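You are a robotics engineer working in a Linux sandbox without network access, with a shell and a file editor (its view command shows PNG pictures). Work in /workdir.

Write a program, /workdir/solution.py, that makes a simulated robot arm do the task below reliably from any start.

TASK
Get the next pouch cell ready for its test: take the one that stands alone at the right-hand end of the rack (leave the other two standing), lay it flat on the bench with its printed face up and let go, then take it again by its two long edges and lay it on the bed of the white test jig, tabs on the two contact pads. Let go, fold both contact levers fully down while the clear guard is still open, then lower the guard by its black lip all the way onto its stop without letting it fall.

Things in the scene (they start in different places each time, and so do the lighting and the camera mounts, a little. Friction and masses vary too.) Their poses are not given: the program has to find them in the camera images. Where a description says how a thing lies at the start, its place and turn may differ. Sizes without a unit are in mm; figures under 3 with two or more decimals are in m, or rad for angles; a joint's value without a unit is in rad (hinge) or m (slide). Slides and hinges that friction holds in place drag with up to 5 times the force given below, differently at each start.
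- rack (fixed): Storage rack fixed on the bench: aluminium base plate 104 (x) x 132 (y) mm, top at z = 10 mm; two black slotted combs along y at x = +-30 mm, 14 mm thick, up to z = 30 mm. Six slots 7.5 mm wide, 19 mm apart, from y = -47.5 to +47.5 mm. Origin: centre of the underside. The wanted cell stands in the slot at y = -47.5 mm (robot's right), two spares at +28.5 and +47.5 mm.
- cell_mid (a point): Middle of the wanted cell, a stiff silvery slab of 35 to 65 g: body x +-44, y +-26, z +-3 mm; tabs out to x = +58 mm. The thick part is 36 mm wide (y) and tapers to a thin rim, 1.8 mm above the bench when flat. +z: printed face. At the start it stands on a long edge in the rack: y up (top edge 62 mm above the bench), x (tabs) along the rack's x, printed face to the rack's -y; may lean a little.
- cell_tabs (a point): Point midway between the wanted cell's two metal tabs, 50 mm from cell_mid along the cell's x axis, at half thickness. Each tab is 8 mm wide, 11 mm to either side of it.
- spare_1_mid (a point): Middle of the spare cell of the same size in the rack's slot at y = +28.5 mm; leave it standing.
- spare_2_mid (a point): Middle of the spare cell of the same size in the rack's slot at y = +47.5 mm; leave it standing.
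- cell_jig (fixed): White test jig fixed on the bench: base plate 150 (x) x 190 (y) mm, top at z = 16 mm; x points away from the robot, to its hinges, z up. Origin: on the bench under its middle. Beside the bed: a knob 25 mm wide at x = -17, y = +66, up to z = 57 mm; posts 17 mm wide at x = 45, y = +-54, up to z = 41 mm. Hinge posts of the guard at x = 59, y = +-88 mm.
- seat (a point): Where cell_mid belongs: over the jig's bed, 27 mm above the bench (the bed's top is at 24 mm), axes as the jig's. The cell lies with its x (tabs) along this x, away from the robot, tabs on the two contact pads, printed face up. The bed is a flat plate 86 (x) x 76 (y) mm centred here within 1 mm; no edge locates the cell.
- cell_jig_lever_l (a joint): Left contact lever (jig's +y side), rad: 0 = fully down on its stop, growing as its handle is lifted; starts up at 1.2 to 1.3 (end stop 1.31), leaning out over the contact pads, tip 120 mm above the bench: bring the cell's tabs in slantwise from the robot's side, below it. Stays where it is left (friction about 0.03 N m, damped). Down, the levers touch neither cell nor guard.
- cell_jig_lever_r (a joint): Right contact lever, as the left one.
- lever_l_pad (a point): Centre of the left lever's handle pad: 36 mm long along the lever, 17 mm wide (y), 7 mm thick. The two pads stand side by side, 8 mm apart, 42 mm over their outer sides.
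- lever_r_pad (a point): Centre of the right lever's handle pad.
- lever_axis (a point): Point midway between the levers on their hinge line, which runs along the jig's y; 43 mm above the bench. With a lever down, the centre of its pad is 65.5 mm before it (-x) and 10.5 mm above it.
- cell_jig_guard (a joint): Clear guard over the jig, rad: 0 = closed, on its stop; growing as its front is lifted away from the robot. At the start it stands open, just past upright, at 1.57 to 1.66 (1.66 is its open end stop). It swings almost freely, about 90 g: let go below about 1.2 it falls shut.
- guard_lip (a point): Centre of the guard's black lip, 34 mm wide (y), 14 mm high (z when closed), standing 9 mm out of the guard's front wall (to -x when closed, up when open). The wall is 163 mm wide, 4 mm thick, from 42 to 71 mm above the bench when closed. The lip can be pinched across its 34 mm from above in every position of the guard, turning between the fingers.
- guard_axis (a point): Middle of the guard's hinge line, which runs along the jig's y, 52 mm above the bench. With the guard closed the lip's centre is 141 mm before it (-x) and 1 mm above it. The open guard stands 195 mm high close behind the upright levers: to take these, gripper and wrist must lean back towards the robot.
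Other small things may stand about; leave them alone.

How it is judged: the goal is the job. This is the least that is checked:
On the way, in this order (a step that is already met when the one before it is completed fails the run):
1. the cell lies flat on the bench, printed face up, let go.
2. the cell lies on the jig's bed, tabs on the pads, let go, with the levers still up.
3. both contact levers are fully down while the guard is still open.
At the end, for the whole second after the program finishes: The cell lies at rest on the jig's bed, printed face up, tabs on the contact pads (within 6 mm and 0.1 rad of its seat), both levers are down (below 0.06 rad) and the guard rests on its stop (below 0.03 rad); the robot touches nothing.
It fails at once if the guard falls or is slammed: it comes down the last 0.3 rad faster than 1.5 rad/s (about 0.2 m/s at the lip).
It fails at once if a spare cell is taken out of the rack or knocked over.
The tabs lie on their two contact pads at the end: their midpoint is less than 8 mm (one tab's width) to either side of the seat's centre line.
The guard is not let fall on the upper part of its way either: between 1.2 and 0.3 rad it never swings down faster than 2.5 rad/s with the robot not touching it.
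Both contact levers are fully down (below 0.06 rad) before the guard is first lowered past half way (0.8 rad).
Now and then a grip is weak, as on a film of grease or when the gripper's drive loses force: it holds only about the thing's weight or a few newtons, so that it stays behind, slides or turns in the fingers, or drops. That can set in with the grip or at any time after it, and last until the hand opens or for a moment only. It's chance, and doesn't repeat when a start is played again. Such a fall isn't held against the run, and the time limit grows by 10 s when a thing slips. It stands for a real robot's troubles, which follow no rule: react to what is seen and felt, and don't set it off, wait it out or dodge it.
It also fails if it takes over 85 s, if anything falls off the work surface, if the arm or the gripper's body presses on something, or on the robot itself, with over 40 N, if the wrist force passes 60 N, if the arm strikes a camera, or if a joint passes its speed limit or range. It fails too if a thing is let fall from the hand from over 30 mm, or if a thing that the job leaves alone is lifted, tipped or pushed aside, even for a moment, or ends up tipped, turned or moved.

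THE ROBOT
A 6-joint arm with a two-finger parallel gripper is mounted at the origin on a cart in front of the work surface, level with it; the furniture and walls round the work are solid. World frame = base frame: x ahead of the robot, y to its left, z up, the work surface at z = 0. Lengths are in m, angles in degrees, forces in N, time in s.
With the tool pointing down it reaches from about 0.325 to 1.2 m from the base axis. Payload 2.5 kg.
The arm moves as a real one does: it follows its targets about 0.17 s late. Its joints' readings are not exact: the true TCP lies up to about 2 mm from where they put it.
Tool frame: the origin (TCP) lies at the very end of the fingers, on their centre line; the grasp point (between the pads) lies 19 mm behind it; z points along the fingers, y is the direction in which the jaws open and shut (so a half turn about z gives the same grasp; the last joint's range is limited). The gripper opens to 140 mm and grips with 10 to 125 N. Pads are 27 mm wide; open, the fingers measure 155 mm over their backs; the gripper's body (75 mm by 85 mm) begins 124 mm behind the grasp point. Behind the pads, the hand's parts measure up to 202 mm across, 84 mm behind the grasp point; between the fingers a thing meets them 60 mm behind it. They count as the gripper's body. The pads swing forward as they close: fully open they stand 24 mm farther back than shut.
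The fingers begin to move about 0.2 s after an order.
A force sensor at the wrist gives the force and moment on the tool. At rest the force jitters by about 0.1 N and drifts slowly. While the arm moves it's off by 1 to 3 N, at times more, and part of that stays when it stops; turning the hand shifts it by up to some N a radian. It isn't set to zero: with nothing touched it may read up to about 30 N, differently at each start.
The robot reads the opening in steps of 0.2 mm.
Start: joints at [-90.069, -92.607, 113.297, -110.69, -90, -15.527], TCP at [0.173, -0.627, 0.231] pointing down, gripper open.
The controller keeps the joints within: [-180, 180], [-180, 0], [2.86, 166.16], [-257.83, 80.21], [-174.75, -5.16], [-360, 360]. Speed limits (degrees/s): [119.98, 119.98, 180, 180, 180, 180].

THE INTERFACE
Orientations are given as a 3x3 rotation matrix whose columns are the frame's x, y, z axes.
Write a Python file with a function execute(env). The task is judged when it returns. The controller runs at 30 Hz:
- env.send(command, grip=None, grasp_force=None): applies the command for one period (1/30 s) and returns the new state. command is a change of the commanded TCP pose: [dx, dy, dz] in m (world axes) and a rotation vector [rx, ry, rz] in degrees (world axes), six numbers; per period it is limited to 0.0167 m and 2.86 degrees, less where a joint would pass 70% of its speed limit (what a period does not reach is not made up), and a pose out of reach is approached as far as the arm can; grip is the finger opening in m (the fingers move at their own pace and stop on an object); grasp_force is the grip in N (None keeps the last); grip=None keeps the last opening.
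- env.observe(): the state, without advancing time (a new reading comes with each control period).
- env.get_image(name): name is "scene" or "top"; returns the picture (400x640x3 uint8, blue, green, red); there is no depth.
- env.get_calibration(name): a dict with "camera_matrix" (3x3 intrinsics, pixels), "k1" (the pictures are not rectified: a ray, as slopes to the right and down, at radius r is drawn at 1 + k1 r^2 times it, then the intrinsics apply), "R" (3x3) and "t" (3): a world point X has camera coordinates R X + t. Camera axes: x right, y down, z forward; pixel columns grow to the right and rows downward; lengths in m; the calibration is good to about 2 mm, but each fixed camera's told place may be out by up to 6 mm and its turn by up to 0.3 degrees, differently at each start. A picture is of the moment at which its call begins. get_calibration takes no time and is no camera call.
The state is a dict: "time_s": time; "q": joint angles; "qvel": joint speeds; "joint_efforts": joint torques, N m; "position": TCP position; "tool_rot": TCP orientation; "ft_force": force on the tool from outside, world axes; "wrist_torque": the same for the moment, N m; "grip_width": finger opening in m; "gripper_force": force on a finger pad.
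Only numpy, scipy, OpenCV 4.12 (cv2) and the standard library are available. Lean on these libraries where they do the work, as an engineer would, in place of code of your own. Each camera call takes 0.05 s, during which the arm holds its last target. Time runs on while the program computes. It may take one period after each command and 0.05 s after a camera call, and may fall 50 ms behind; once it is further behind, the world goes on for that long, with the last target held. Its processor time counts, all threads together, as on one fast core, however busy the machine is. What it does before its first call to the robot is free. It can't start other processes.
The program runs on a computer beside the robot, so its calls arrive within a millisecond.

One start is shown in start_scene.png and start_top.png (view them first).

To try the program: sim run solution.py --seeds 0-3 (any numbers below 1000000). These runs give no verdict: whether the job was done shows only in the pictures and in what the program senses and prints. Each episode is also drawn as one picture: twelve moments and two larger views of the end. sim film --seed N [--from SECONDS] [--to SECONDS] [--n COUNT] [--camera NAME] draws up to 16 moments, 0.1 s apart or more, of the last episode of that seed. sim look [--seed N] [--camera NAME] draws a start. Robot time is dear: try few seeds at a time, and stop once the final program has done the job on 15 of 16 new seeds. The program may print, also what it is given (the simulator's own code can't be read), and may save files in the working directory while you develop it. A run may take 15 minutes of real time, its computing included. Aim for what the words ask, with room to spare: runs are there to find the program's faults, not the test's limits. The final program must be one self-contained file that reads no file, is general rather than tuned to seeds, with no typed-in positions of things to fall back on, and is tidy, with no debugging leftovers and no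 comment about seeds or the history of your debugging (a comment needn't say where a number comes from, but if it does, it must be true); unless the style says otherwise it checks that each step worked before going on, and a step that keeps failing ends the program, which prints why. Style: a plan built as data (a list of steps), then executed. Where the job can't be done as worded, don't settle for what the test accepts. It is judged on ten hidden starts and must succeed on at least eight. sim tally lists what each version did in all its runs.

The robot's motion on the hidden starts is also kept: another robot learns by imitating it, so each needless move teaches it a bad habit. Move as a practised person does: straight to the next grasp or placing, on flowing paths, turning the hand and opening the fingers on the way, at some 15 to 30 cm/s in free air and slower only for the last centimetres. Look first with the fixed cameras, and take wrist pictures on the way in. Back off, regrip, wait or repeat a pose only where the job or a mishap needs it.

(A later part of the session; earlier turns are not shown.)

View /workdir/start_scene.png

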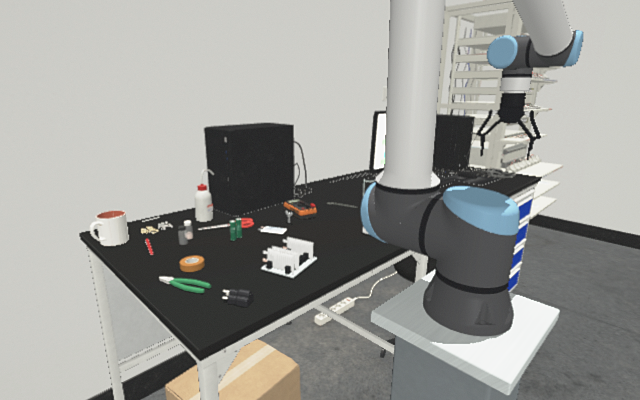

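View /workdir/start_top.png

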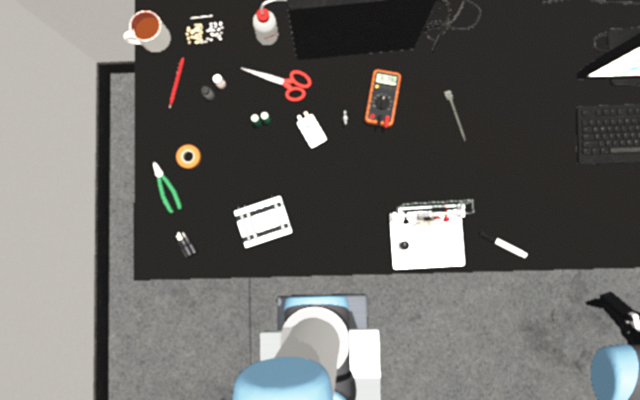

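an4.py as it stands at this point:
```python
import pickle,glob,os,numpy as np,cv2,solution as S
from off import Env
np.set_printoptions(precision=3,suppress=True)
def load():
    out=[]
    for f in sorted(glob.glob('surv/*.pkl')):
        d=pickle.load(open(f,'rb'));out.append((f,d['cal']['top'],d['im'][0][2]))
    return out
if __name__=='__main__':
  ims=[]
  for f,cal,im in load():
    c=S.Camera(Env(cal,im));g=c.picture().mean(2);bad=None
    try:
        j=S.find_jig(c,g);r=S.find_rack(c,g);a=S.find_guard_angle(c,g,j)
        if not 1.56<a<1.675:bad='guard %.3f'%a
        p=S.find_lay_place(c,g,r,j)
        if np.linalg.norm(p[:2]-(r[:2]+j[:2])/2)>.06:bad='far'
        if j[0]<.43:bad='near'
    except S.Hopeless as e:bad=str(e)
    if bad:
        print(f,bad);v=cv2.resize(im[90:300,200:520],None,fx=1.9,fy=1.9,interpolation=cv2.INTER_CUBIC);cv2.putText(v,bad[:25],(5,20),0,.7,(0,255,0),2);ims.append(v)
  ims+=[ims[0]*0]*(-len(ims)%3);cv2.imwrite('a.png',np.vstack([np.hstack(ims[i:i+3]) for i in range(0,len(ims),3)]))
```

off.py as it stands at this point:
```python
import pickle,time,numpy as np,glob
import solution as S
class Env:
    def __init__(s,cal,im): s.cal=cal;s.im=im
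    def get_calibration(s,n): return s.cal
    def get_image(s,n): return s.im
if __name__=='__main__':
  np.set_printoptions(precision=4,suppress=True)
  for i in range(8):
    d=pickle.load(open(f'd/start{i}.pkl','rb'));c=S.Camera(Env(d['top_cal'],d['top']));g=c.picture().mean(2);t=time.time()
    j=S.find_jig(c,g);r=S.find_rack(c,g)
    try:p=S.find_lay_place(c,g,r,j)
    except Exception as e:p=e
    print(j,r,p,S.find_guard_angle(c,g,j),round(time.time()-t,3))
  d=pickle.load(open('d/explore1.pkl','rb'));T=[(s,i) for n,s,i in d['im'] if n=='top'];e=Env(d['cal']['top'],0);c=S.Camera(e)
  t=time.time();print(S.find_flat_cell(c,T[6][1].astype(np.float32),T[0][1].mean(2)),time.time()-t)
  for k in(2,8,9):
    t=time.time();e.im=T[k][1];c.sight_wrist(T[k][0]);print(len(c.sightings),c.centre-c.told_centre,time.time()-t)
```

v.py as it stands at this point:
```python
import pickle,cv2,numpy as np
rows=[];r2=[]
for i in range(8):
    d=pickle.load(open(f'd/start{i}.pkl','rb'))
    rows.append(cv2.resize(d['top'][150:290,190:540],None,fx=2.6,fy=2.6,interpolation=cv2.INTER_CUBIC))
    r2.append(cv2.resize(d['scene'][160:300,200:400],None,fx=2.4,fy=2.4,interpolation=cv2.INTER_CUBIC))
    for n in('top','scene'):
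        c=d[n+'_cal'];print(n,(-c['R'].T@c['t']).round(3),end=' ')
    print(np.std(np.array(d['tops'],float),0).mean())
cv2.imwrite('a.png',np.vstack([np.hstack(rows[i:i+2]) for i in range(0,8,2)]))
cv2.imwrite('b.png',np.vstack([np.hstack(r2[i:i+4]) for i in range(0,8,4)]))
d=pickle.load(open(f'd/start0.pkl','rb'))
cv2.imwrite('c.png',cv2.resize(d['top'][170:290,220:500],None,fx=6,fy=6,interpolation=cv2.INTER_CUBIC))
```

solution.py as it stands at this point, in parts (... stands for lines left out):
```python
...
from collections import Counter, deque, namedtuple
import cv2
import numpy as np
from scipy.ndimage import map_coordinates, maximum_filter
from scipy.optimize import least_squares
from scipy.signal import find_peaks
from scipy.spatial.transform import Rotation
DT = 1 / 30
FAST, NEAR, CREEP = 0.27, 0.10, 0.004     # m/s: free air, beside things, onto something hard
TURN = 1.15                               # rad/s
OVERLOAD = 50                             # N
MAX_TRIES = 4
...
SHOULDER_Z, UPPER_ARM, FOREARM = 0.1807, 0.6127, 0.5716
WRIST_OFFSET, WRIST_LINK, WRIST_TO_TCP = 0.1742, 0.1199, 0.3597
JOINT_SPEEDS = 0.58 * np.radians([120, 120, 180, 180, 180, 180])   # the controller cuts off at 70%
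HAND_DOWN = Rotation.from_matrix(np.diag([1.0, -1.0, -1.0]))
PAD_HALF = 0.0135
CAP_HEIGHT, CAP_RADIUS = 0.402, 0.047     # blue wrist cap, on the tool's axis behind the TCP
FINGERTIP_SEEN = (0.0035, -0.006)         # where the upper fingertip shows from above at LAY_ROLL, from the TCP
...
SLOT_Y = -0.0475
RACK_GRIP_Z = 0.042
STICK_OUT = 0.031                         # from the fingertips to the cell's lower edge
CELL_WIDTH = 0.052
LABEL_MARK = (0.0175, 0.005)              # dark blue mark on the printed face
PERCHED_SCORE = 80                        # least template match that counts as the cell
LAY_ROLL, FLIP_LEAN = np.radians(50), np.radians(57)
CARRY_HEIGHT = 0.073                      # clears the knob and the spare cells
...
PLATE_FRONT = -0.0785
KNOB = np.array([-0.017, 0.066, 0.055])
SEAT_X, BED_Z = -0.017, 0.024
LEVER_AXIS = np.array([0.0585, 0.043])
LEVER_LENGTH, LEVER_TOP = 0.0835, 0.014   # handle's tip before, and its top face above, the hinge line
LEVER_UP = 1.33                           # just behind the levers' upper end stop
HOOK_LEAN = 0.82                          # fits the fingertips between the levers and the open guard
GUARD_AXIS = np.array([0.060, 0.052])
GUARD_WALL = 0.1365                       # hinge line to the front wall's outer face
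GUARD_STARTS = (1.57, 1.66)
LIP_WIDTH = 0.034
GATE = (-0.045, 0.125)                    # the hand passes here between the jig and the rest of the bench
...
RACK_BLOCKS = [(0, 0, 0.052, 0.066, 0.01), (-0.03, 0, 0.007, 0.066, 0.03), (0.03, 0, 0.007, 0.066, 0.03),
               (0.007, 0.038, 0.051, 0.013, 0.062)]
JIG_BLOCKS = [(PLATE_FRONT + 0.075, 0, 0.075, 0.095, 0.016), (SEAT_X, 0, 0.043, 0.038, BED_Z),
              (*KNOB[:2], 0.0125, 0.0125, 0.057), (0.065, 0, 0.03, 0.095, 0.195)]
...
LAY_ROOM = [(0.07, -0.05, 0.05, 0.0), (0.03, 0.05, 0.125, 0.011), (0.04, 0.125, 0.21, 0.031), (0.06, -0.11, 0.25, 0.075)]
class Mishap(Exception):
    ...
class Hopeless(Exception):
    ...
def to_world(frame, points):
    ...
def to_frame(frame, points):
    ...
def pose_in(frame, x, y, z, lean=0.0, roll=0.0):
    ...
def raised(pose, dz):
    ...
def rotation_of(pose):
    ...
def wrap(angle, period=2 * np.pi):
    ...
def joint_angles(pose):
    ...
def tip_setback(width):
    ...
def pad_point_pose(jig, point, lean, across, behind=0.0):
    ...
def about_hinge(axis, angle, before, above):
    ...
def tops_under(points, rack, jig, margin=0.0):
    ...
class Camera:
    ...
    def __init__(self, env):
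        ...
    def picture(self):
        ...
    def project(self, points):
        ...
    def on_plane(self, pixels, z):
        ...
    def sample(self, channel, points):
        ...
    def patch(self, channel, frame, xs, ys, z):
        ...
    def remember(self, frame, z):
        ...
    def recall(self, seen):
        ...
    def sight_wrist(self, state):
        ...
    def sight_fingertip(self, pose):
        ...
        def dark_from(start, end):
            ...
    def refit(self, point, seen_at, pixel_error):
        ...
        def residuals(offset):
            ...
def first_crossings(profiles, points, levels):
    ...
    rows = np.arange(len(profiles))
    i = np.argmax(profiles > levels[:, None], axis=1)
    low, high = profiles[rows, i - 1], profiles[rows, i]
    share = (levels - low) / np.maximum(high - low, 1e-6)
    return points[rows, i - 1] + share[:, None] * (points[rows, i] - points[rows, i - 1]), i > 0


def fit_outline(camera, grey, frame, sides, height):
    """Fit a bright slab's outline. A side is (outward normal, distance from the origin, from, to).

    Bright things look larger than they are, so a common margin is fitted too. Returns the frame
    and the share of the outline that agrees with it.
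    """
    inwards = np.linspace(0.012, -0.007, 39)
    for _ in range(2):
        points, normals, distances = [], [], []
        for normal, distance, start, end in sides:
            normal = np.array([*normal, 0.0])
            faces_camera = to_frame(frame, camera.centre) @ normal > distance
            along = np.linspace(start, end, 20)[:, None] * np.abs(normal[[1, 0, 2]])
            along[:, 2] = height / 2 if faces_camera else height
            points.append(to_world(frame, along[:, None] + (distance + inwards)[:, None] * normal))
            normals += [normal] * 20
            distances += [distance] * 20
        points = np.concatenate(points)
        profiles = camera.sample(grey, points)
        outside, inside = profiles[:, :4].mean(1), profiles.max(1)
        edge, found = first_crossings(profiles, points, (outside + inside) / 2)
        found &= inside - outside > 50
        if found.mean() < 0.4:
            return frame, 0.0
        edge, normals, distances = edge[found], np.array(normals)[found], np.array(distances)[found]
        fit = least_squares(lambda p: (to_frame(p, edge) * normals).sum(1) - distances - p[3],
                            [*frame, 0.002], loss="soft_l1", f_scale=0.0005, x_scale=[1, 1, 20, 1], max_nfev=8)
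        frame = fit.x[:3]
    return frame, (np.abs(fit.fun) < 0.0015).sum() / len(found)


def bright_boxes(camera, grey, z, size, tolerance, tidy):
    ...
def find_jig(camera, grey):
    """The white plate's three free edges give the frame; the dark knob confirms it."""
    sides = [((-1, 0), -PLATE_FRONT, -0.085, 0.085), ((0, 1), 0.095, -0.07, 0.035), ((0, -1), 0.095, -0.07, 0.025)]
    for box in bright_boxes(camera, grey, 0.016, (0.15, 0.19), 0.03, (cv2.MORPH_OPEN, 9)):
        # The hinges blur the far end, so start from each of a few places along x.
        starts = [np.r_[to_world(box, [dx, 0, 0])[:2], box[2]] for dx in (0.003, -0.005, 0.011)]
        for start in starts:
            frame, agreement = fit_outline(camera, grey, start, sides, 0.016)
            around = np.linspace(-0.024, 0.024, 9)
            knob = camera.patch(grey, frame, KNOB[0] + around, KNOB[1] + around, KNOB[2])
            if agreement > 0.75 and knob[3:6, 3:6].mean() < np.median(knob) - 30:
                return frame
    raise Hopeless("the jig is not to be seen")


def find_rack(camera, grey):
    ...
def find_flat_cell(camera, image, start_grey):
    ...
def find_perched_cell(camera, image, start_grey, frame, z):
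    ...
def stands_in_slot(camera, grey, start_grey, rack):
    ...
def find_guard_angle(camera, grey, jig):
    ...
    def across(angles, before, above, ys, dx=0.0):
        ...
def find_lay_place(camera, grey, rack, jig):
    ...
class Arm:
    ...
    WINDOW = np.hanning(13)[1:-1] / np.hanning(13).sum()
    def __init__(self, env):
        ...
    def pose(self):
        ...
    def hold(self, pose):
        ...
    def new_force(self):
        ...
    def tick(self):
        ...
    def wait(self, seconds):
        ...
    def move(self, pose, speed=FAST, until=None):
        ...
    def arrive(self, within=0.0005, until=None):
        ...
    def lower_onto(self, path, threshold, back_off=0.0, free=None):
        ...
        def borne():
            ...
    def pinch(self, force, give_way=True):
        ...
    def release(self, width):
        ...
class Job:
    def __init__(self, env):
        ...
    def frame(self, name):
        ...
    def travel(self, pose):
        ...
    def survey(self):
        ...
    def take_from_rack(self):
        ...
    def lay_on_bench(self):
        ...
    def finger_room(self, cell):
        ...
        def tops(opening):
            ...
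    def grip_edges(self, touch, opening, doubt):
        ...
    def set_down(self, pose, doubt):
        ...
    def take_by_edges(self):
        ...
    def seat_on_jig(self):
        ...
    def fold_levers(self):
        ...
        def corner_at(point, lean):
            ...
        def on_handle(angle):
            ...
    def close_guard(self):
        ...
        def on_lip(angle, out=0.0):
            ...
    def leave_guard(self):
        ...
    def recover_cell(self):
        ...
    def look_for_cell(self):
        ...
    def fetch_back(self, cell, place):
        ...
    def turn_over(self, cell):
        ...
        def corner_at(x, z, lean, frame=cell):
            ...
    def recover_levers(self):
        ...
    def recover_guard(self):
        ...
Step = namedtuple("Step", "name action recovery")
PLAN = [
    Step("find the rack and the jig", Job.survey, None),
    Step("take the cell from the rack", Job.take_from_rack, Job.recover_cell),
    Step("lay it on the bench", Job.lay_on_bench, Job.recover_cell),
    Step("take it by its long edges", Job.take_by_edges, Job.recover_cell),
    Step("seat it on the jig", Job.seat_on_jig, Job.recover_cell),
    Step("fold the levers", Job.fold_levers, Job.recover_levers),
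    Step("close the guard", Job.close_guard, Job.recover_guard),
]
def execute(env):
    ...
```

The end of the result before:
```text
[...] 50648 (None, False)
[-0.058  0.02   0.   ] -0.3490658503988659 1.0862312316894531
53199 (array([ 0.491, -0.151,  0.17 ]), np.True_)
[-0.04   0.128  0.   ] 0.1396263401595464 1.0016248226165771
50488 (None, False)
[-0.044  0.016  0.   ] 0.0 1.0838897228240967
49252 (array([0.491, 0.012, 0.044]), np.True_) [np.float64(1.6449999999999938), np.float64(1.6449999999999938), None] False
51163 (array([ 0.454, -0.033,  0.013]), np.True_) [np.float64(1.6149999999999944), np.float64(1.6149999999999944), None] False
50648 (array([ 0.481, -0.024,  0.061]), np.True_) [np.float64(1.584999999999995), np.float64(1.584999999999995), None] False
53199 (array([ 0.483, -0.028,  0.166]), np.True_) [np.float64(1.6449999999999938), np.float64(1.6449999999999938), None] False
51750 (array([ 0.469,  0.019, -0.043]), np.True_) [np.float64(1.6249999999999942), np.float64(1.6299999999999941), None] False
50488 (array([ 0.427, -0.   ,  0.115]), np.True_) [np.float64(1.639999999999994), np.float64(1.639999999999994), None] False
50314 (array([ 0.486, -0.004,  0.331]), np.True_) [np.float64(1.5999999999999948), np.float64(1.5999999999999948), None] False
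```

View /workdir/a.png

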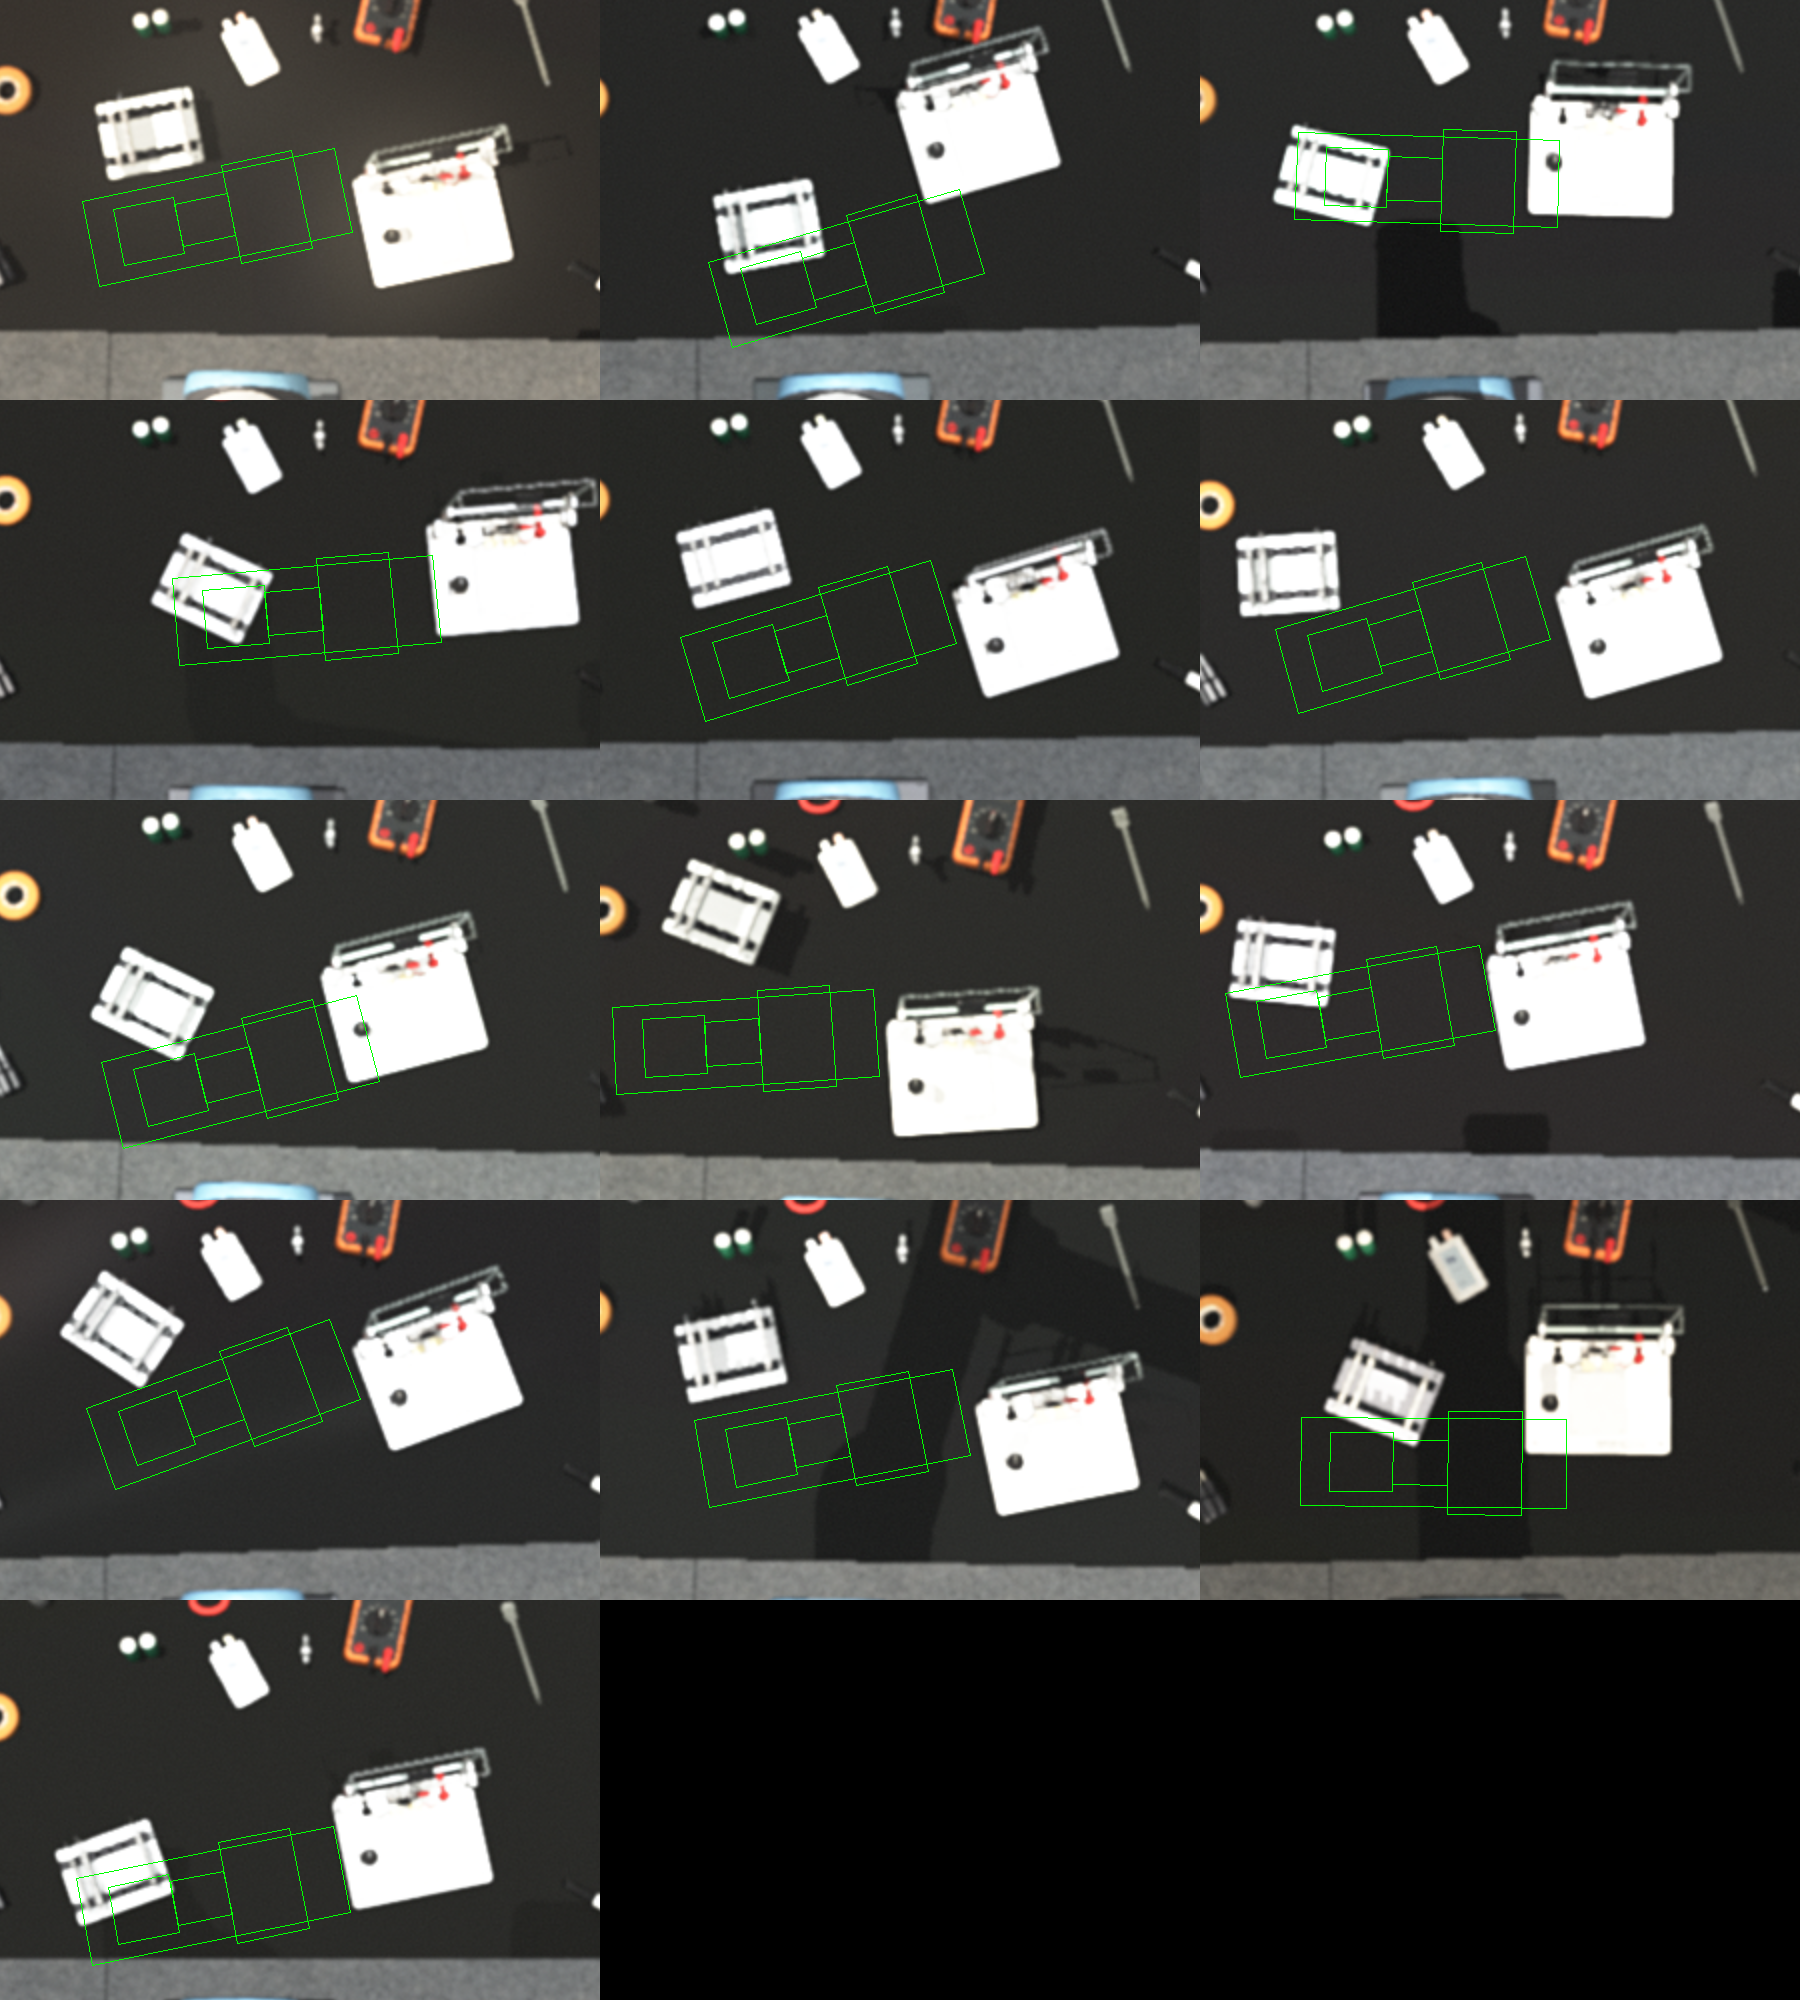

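```bash
cd /workdir; python3 - <<'E'
s=open('solution.py').read()
i=s.index("        # The hinges blur");j=s.index('    raise Hopeless("the jig is not')
s=s[:i]+'''        frame, agreement = fit_outline(camera, grey, box, sides, 0.016, rounds=4)
        around = np.linspace(-0.024, 0.024, 9)
        knob = camera.patch(grey, frame, KNOB[0] + around, KNOB[1] + around, KNOB[2])
        if agreement > 0.75 and knob[3:6, 3:6].mean() < np.median(knob) - 30:
            return frame
'''+s[j:]
s=s.replace("sides, height):","sides, height, rounds=2):").replace("for _ in range(2):\n        points","for _ in range(rounds):\n        points")
s=s.replace('loss="soft_l1", f_scale=0.0005, x_scale=[1, 1, 20, 1], max_nfev=8)','loss="soft_l1", f_scale=0.001, x_scale=[1, 1, 20, 1], max_nfev=12)')
open('solution.py','w').write(s)
E
python3 - <<'E'
import an4,pickle,numpy as np,solution as S
from off import Env
L=an4.load()+[(i,d['top_cal'],d['top']) for i,d in ((i,pickle.load(open(f'd/start{i}.pkl','rb'))) for i in range(8))]
sides = [((-1, 0), -S.PLATE_FRONT, -0.085, 0.085), ((0, 1), 0.095, -0.07, 0.035), ((0, -1), 0.095, -0.07, 0.025)]
o=[]
for n,cal,im in L:
    c=S.Camera(Env(cal,im));g=c.picture().mean(2);j=S.find_jig(c,g);S.find_rack(c,g)
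    o.append(np.ptp([S.fit_outline(c,g,j+d,sides,.016,4)[0] for d in([.003,.003,.03],[-.003,-.003,-.03],[0,0,0])],axis=0)*1e3)
    if n==3:print(j)
print(np.max(o,0))
E
cat > tap.py <<'E'

_lo=Arm.lower_onto;_pi=Arm.pinch;_N=[]
def lo(arm,path,*a,**k):
    r=_lo(arm,path,*a,**k);_N.append('-' if r is None else '%.1f'%(r[2]*1e3));return r
def pi(arm,*a,**k):
    p=arm.target;r=_pi(arm,*a,**k);_N.append('[w%.1f d%.1f]'%(r*1e3,1e3*to_frame((0,0,p[3]),arm.target[:3]-p[:3])[1]));return r
Arm.lower_onto=lo;Arm.pinch=pi
_e1=execute
_rf=Camera.refit
def rf(c,*a):_rf(c,*a);_N.append('S')
Camera.refit=rf
def execute(env):
    _e1(env);Q=np.array([s['q'] for s in env.log]);print(' '.join(_N),'q3max %.0f q2min %.0f'%(Q[:,2].max(),Q[:,1].min()))
E
cat > dev.sh <<'E'
cat solution.py tap.py wrap.py > dev.py; sim run dev.py --seeds $1 | grep -v -E "printed|^[0-9]+ run"
E
for s in 108 110-111 116 130 134; do sh dev.sh $s; done
```

```text
[ 0.569 -0.279  0.059]
[0. 0. 0.]
seed 108: ran (27.83 s)
  peaks (forces smoothed over 0.04 s; joint_speed as a share of its limit): {'wrist_N': 25.22, 'joint_speed': 0.55}
    Done after 26.5 s.
    S - [w4.8 d0.4] 20.8 S S -5.0 [w49.7 d0.0] 22.8 S 60.5 - [w32.7 d0.3] 48.5 q3max 156 q2min -120
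    rec 51059
seed 108 drawn, picture: /workdir/pics/film_74_108.png
seed 110: ran (40.07 s)
  peaks (forces smoothed over 0.04 s; joint_speed as a share of its limit): {'wrist_N': 20.97, 'joint_speed': 0.5}
    15.1 s, take it by its long edges: the fingers did not close on the cell's long edges
    The cell is face up.
    Done after 38.8 s.
    S - [w5.0 d0.7] 20.8 S S -5.1 [w0.2 d0.0] S -5.0 [w49.7 d0.0] 22.9 S 60.4 - [w32.7 d2.2] 48.4 q3max 160 q2min -141
    rec 52055
seed 111: ran (33.33 s)
  peaks (forces smoothed over 0.04 s; joint_speed as a share of its limit): {'wrist_N': 24.57, 'joint_speed': 0.53}
    5.5 s, lay it on the bench: the cell slipped out of the fingers
    The cell is in its slot.
    Done after 32.0 s.
    S - [w4.6 d0.4] S - [w4.6 d0.2] 20.7 S S -5.0 [w49.7 d0.0] 22.8 S 60.4 - [w32.7 d2.7] 48.2 q3max 155 q2min -123
    rec 52781
seed 110 drawn, picture: /workdir/pics/film_76_110.png
seed 111 drawn, picture: /workdir/pics/film_76_111.png
seed 116: ran (28.97 s)
  peaks (forces smoothed over 0.04 s; joint_speed as a share of its limit): {'wrist_N': 21.14, 'joint_speed': 0.45}
    Done after 27.7 s.
    S - [w4.6 d0.0] 20.2 S S -5.1 [w49.7 d0.0] 22.8 S 60.6 - [w32.7 d1.3] 47.2 q3max 148 q2min -118
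    rec 52465
seed 116 drawn, picture: /workdir/pics/film_77_116.png
seed 130: ran (27.73 s)
  peaks (forces smoothed over 0.04 s; joint_speed as a share of its limit): {'wrist_N': 22.25, 'joint_speed': 0.54}
    Done after 26.4 s.
    S - [w4.6 d0.0] 20.2 S S -5.1 [w49.7 d0.0] 22.8 S 60.4 - [w32.7 d-0.1] 48.3 q3max 158 q2min -119
    rec 49904
seed 130 drawn, picture: /workdir/pics/film_78_130.png
seed 134: ran (35.3 s)
  peaks (forces smoothed over 0.04 s; joint_speed as a share of its limit): {'wrist_N': 21.44, 'joint_speed': 0.54}
    6.1 s, lay it on the bench: the cell slipped out of the fingers
    The cell is in its slot.
    Done after 34.0 s.
    S - [w6.4 d1.1] S - [w5.0 d0.5] 20.8 S S -5.0 [w49.7 d0.0] 22.8 S 60.5 - [w33.0 d2.3] 49.8 q3max 153 q2min -119
    rec 53219
seed 134 drawn, picture: /workdir/pics/film_79_134.png
```

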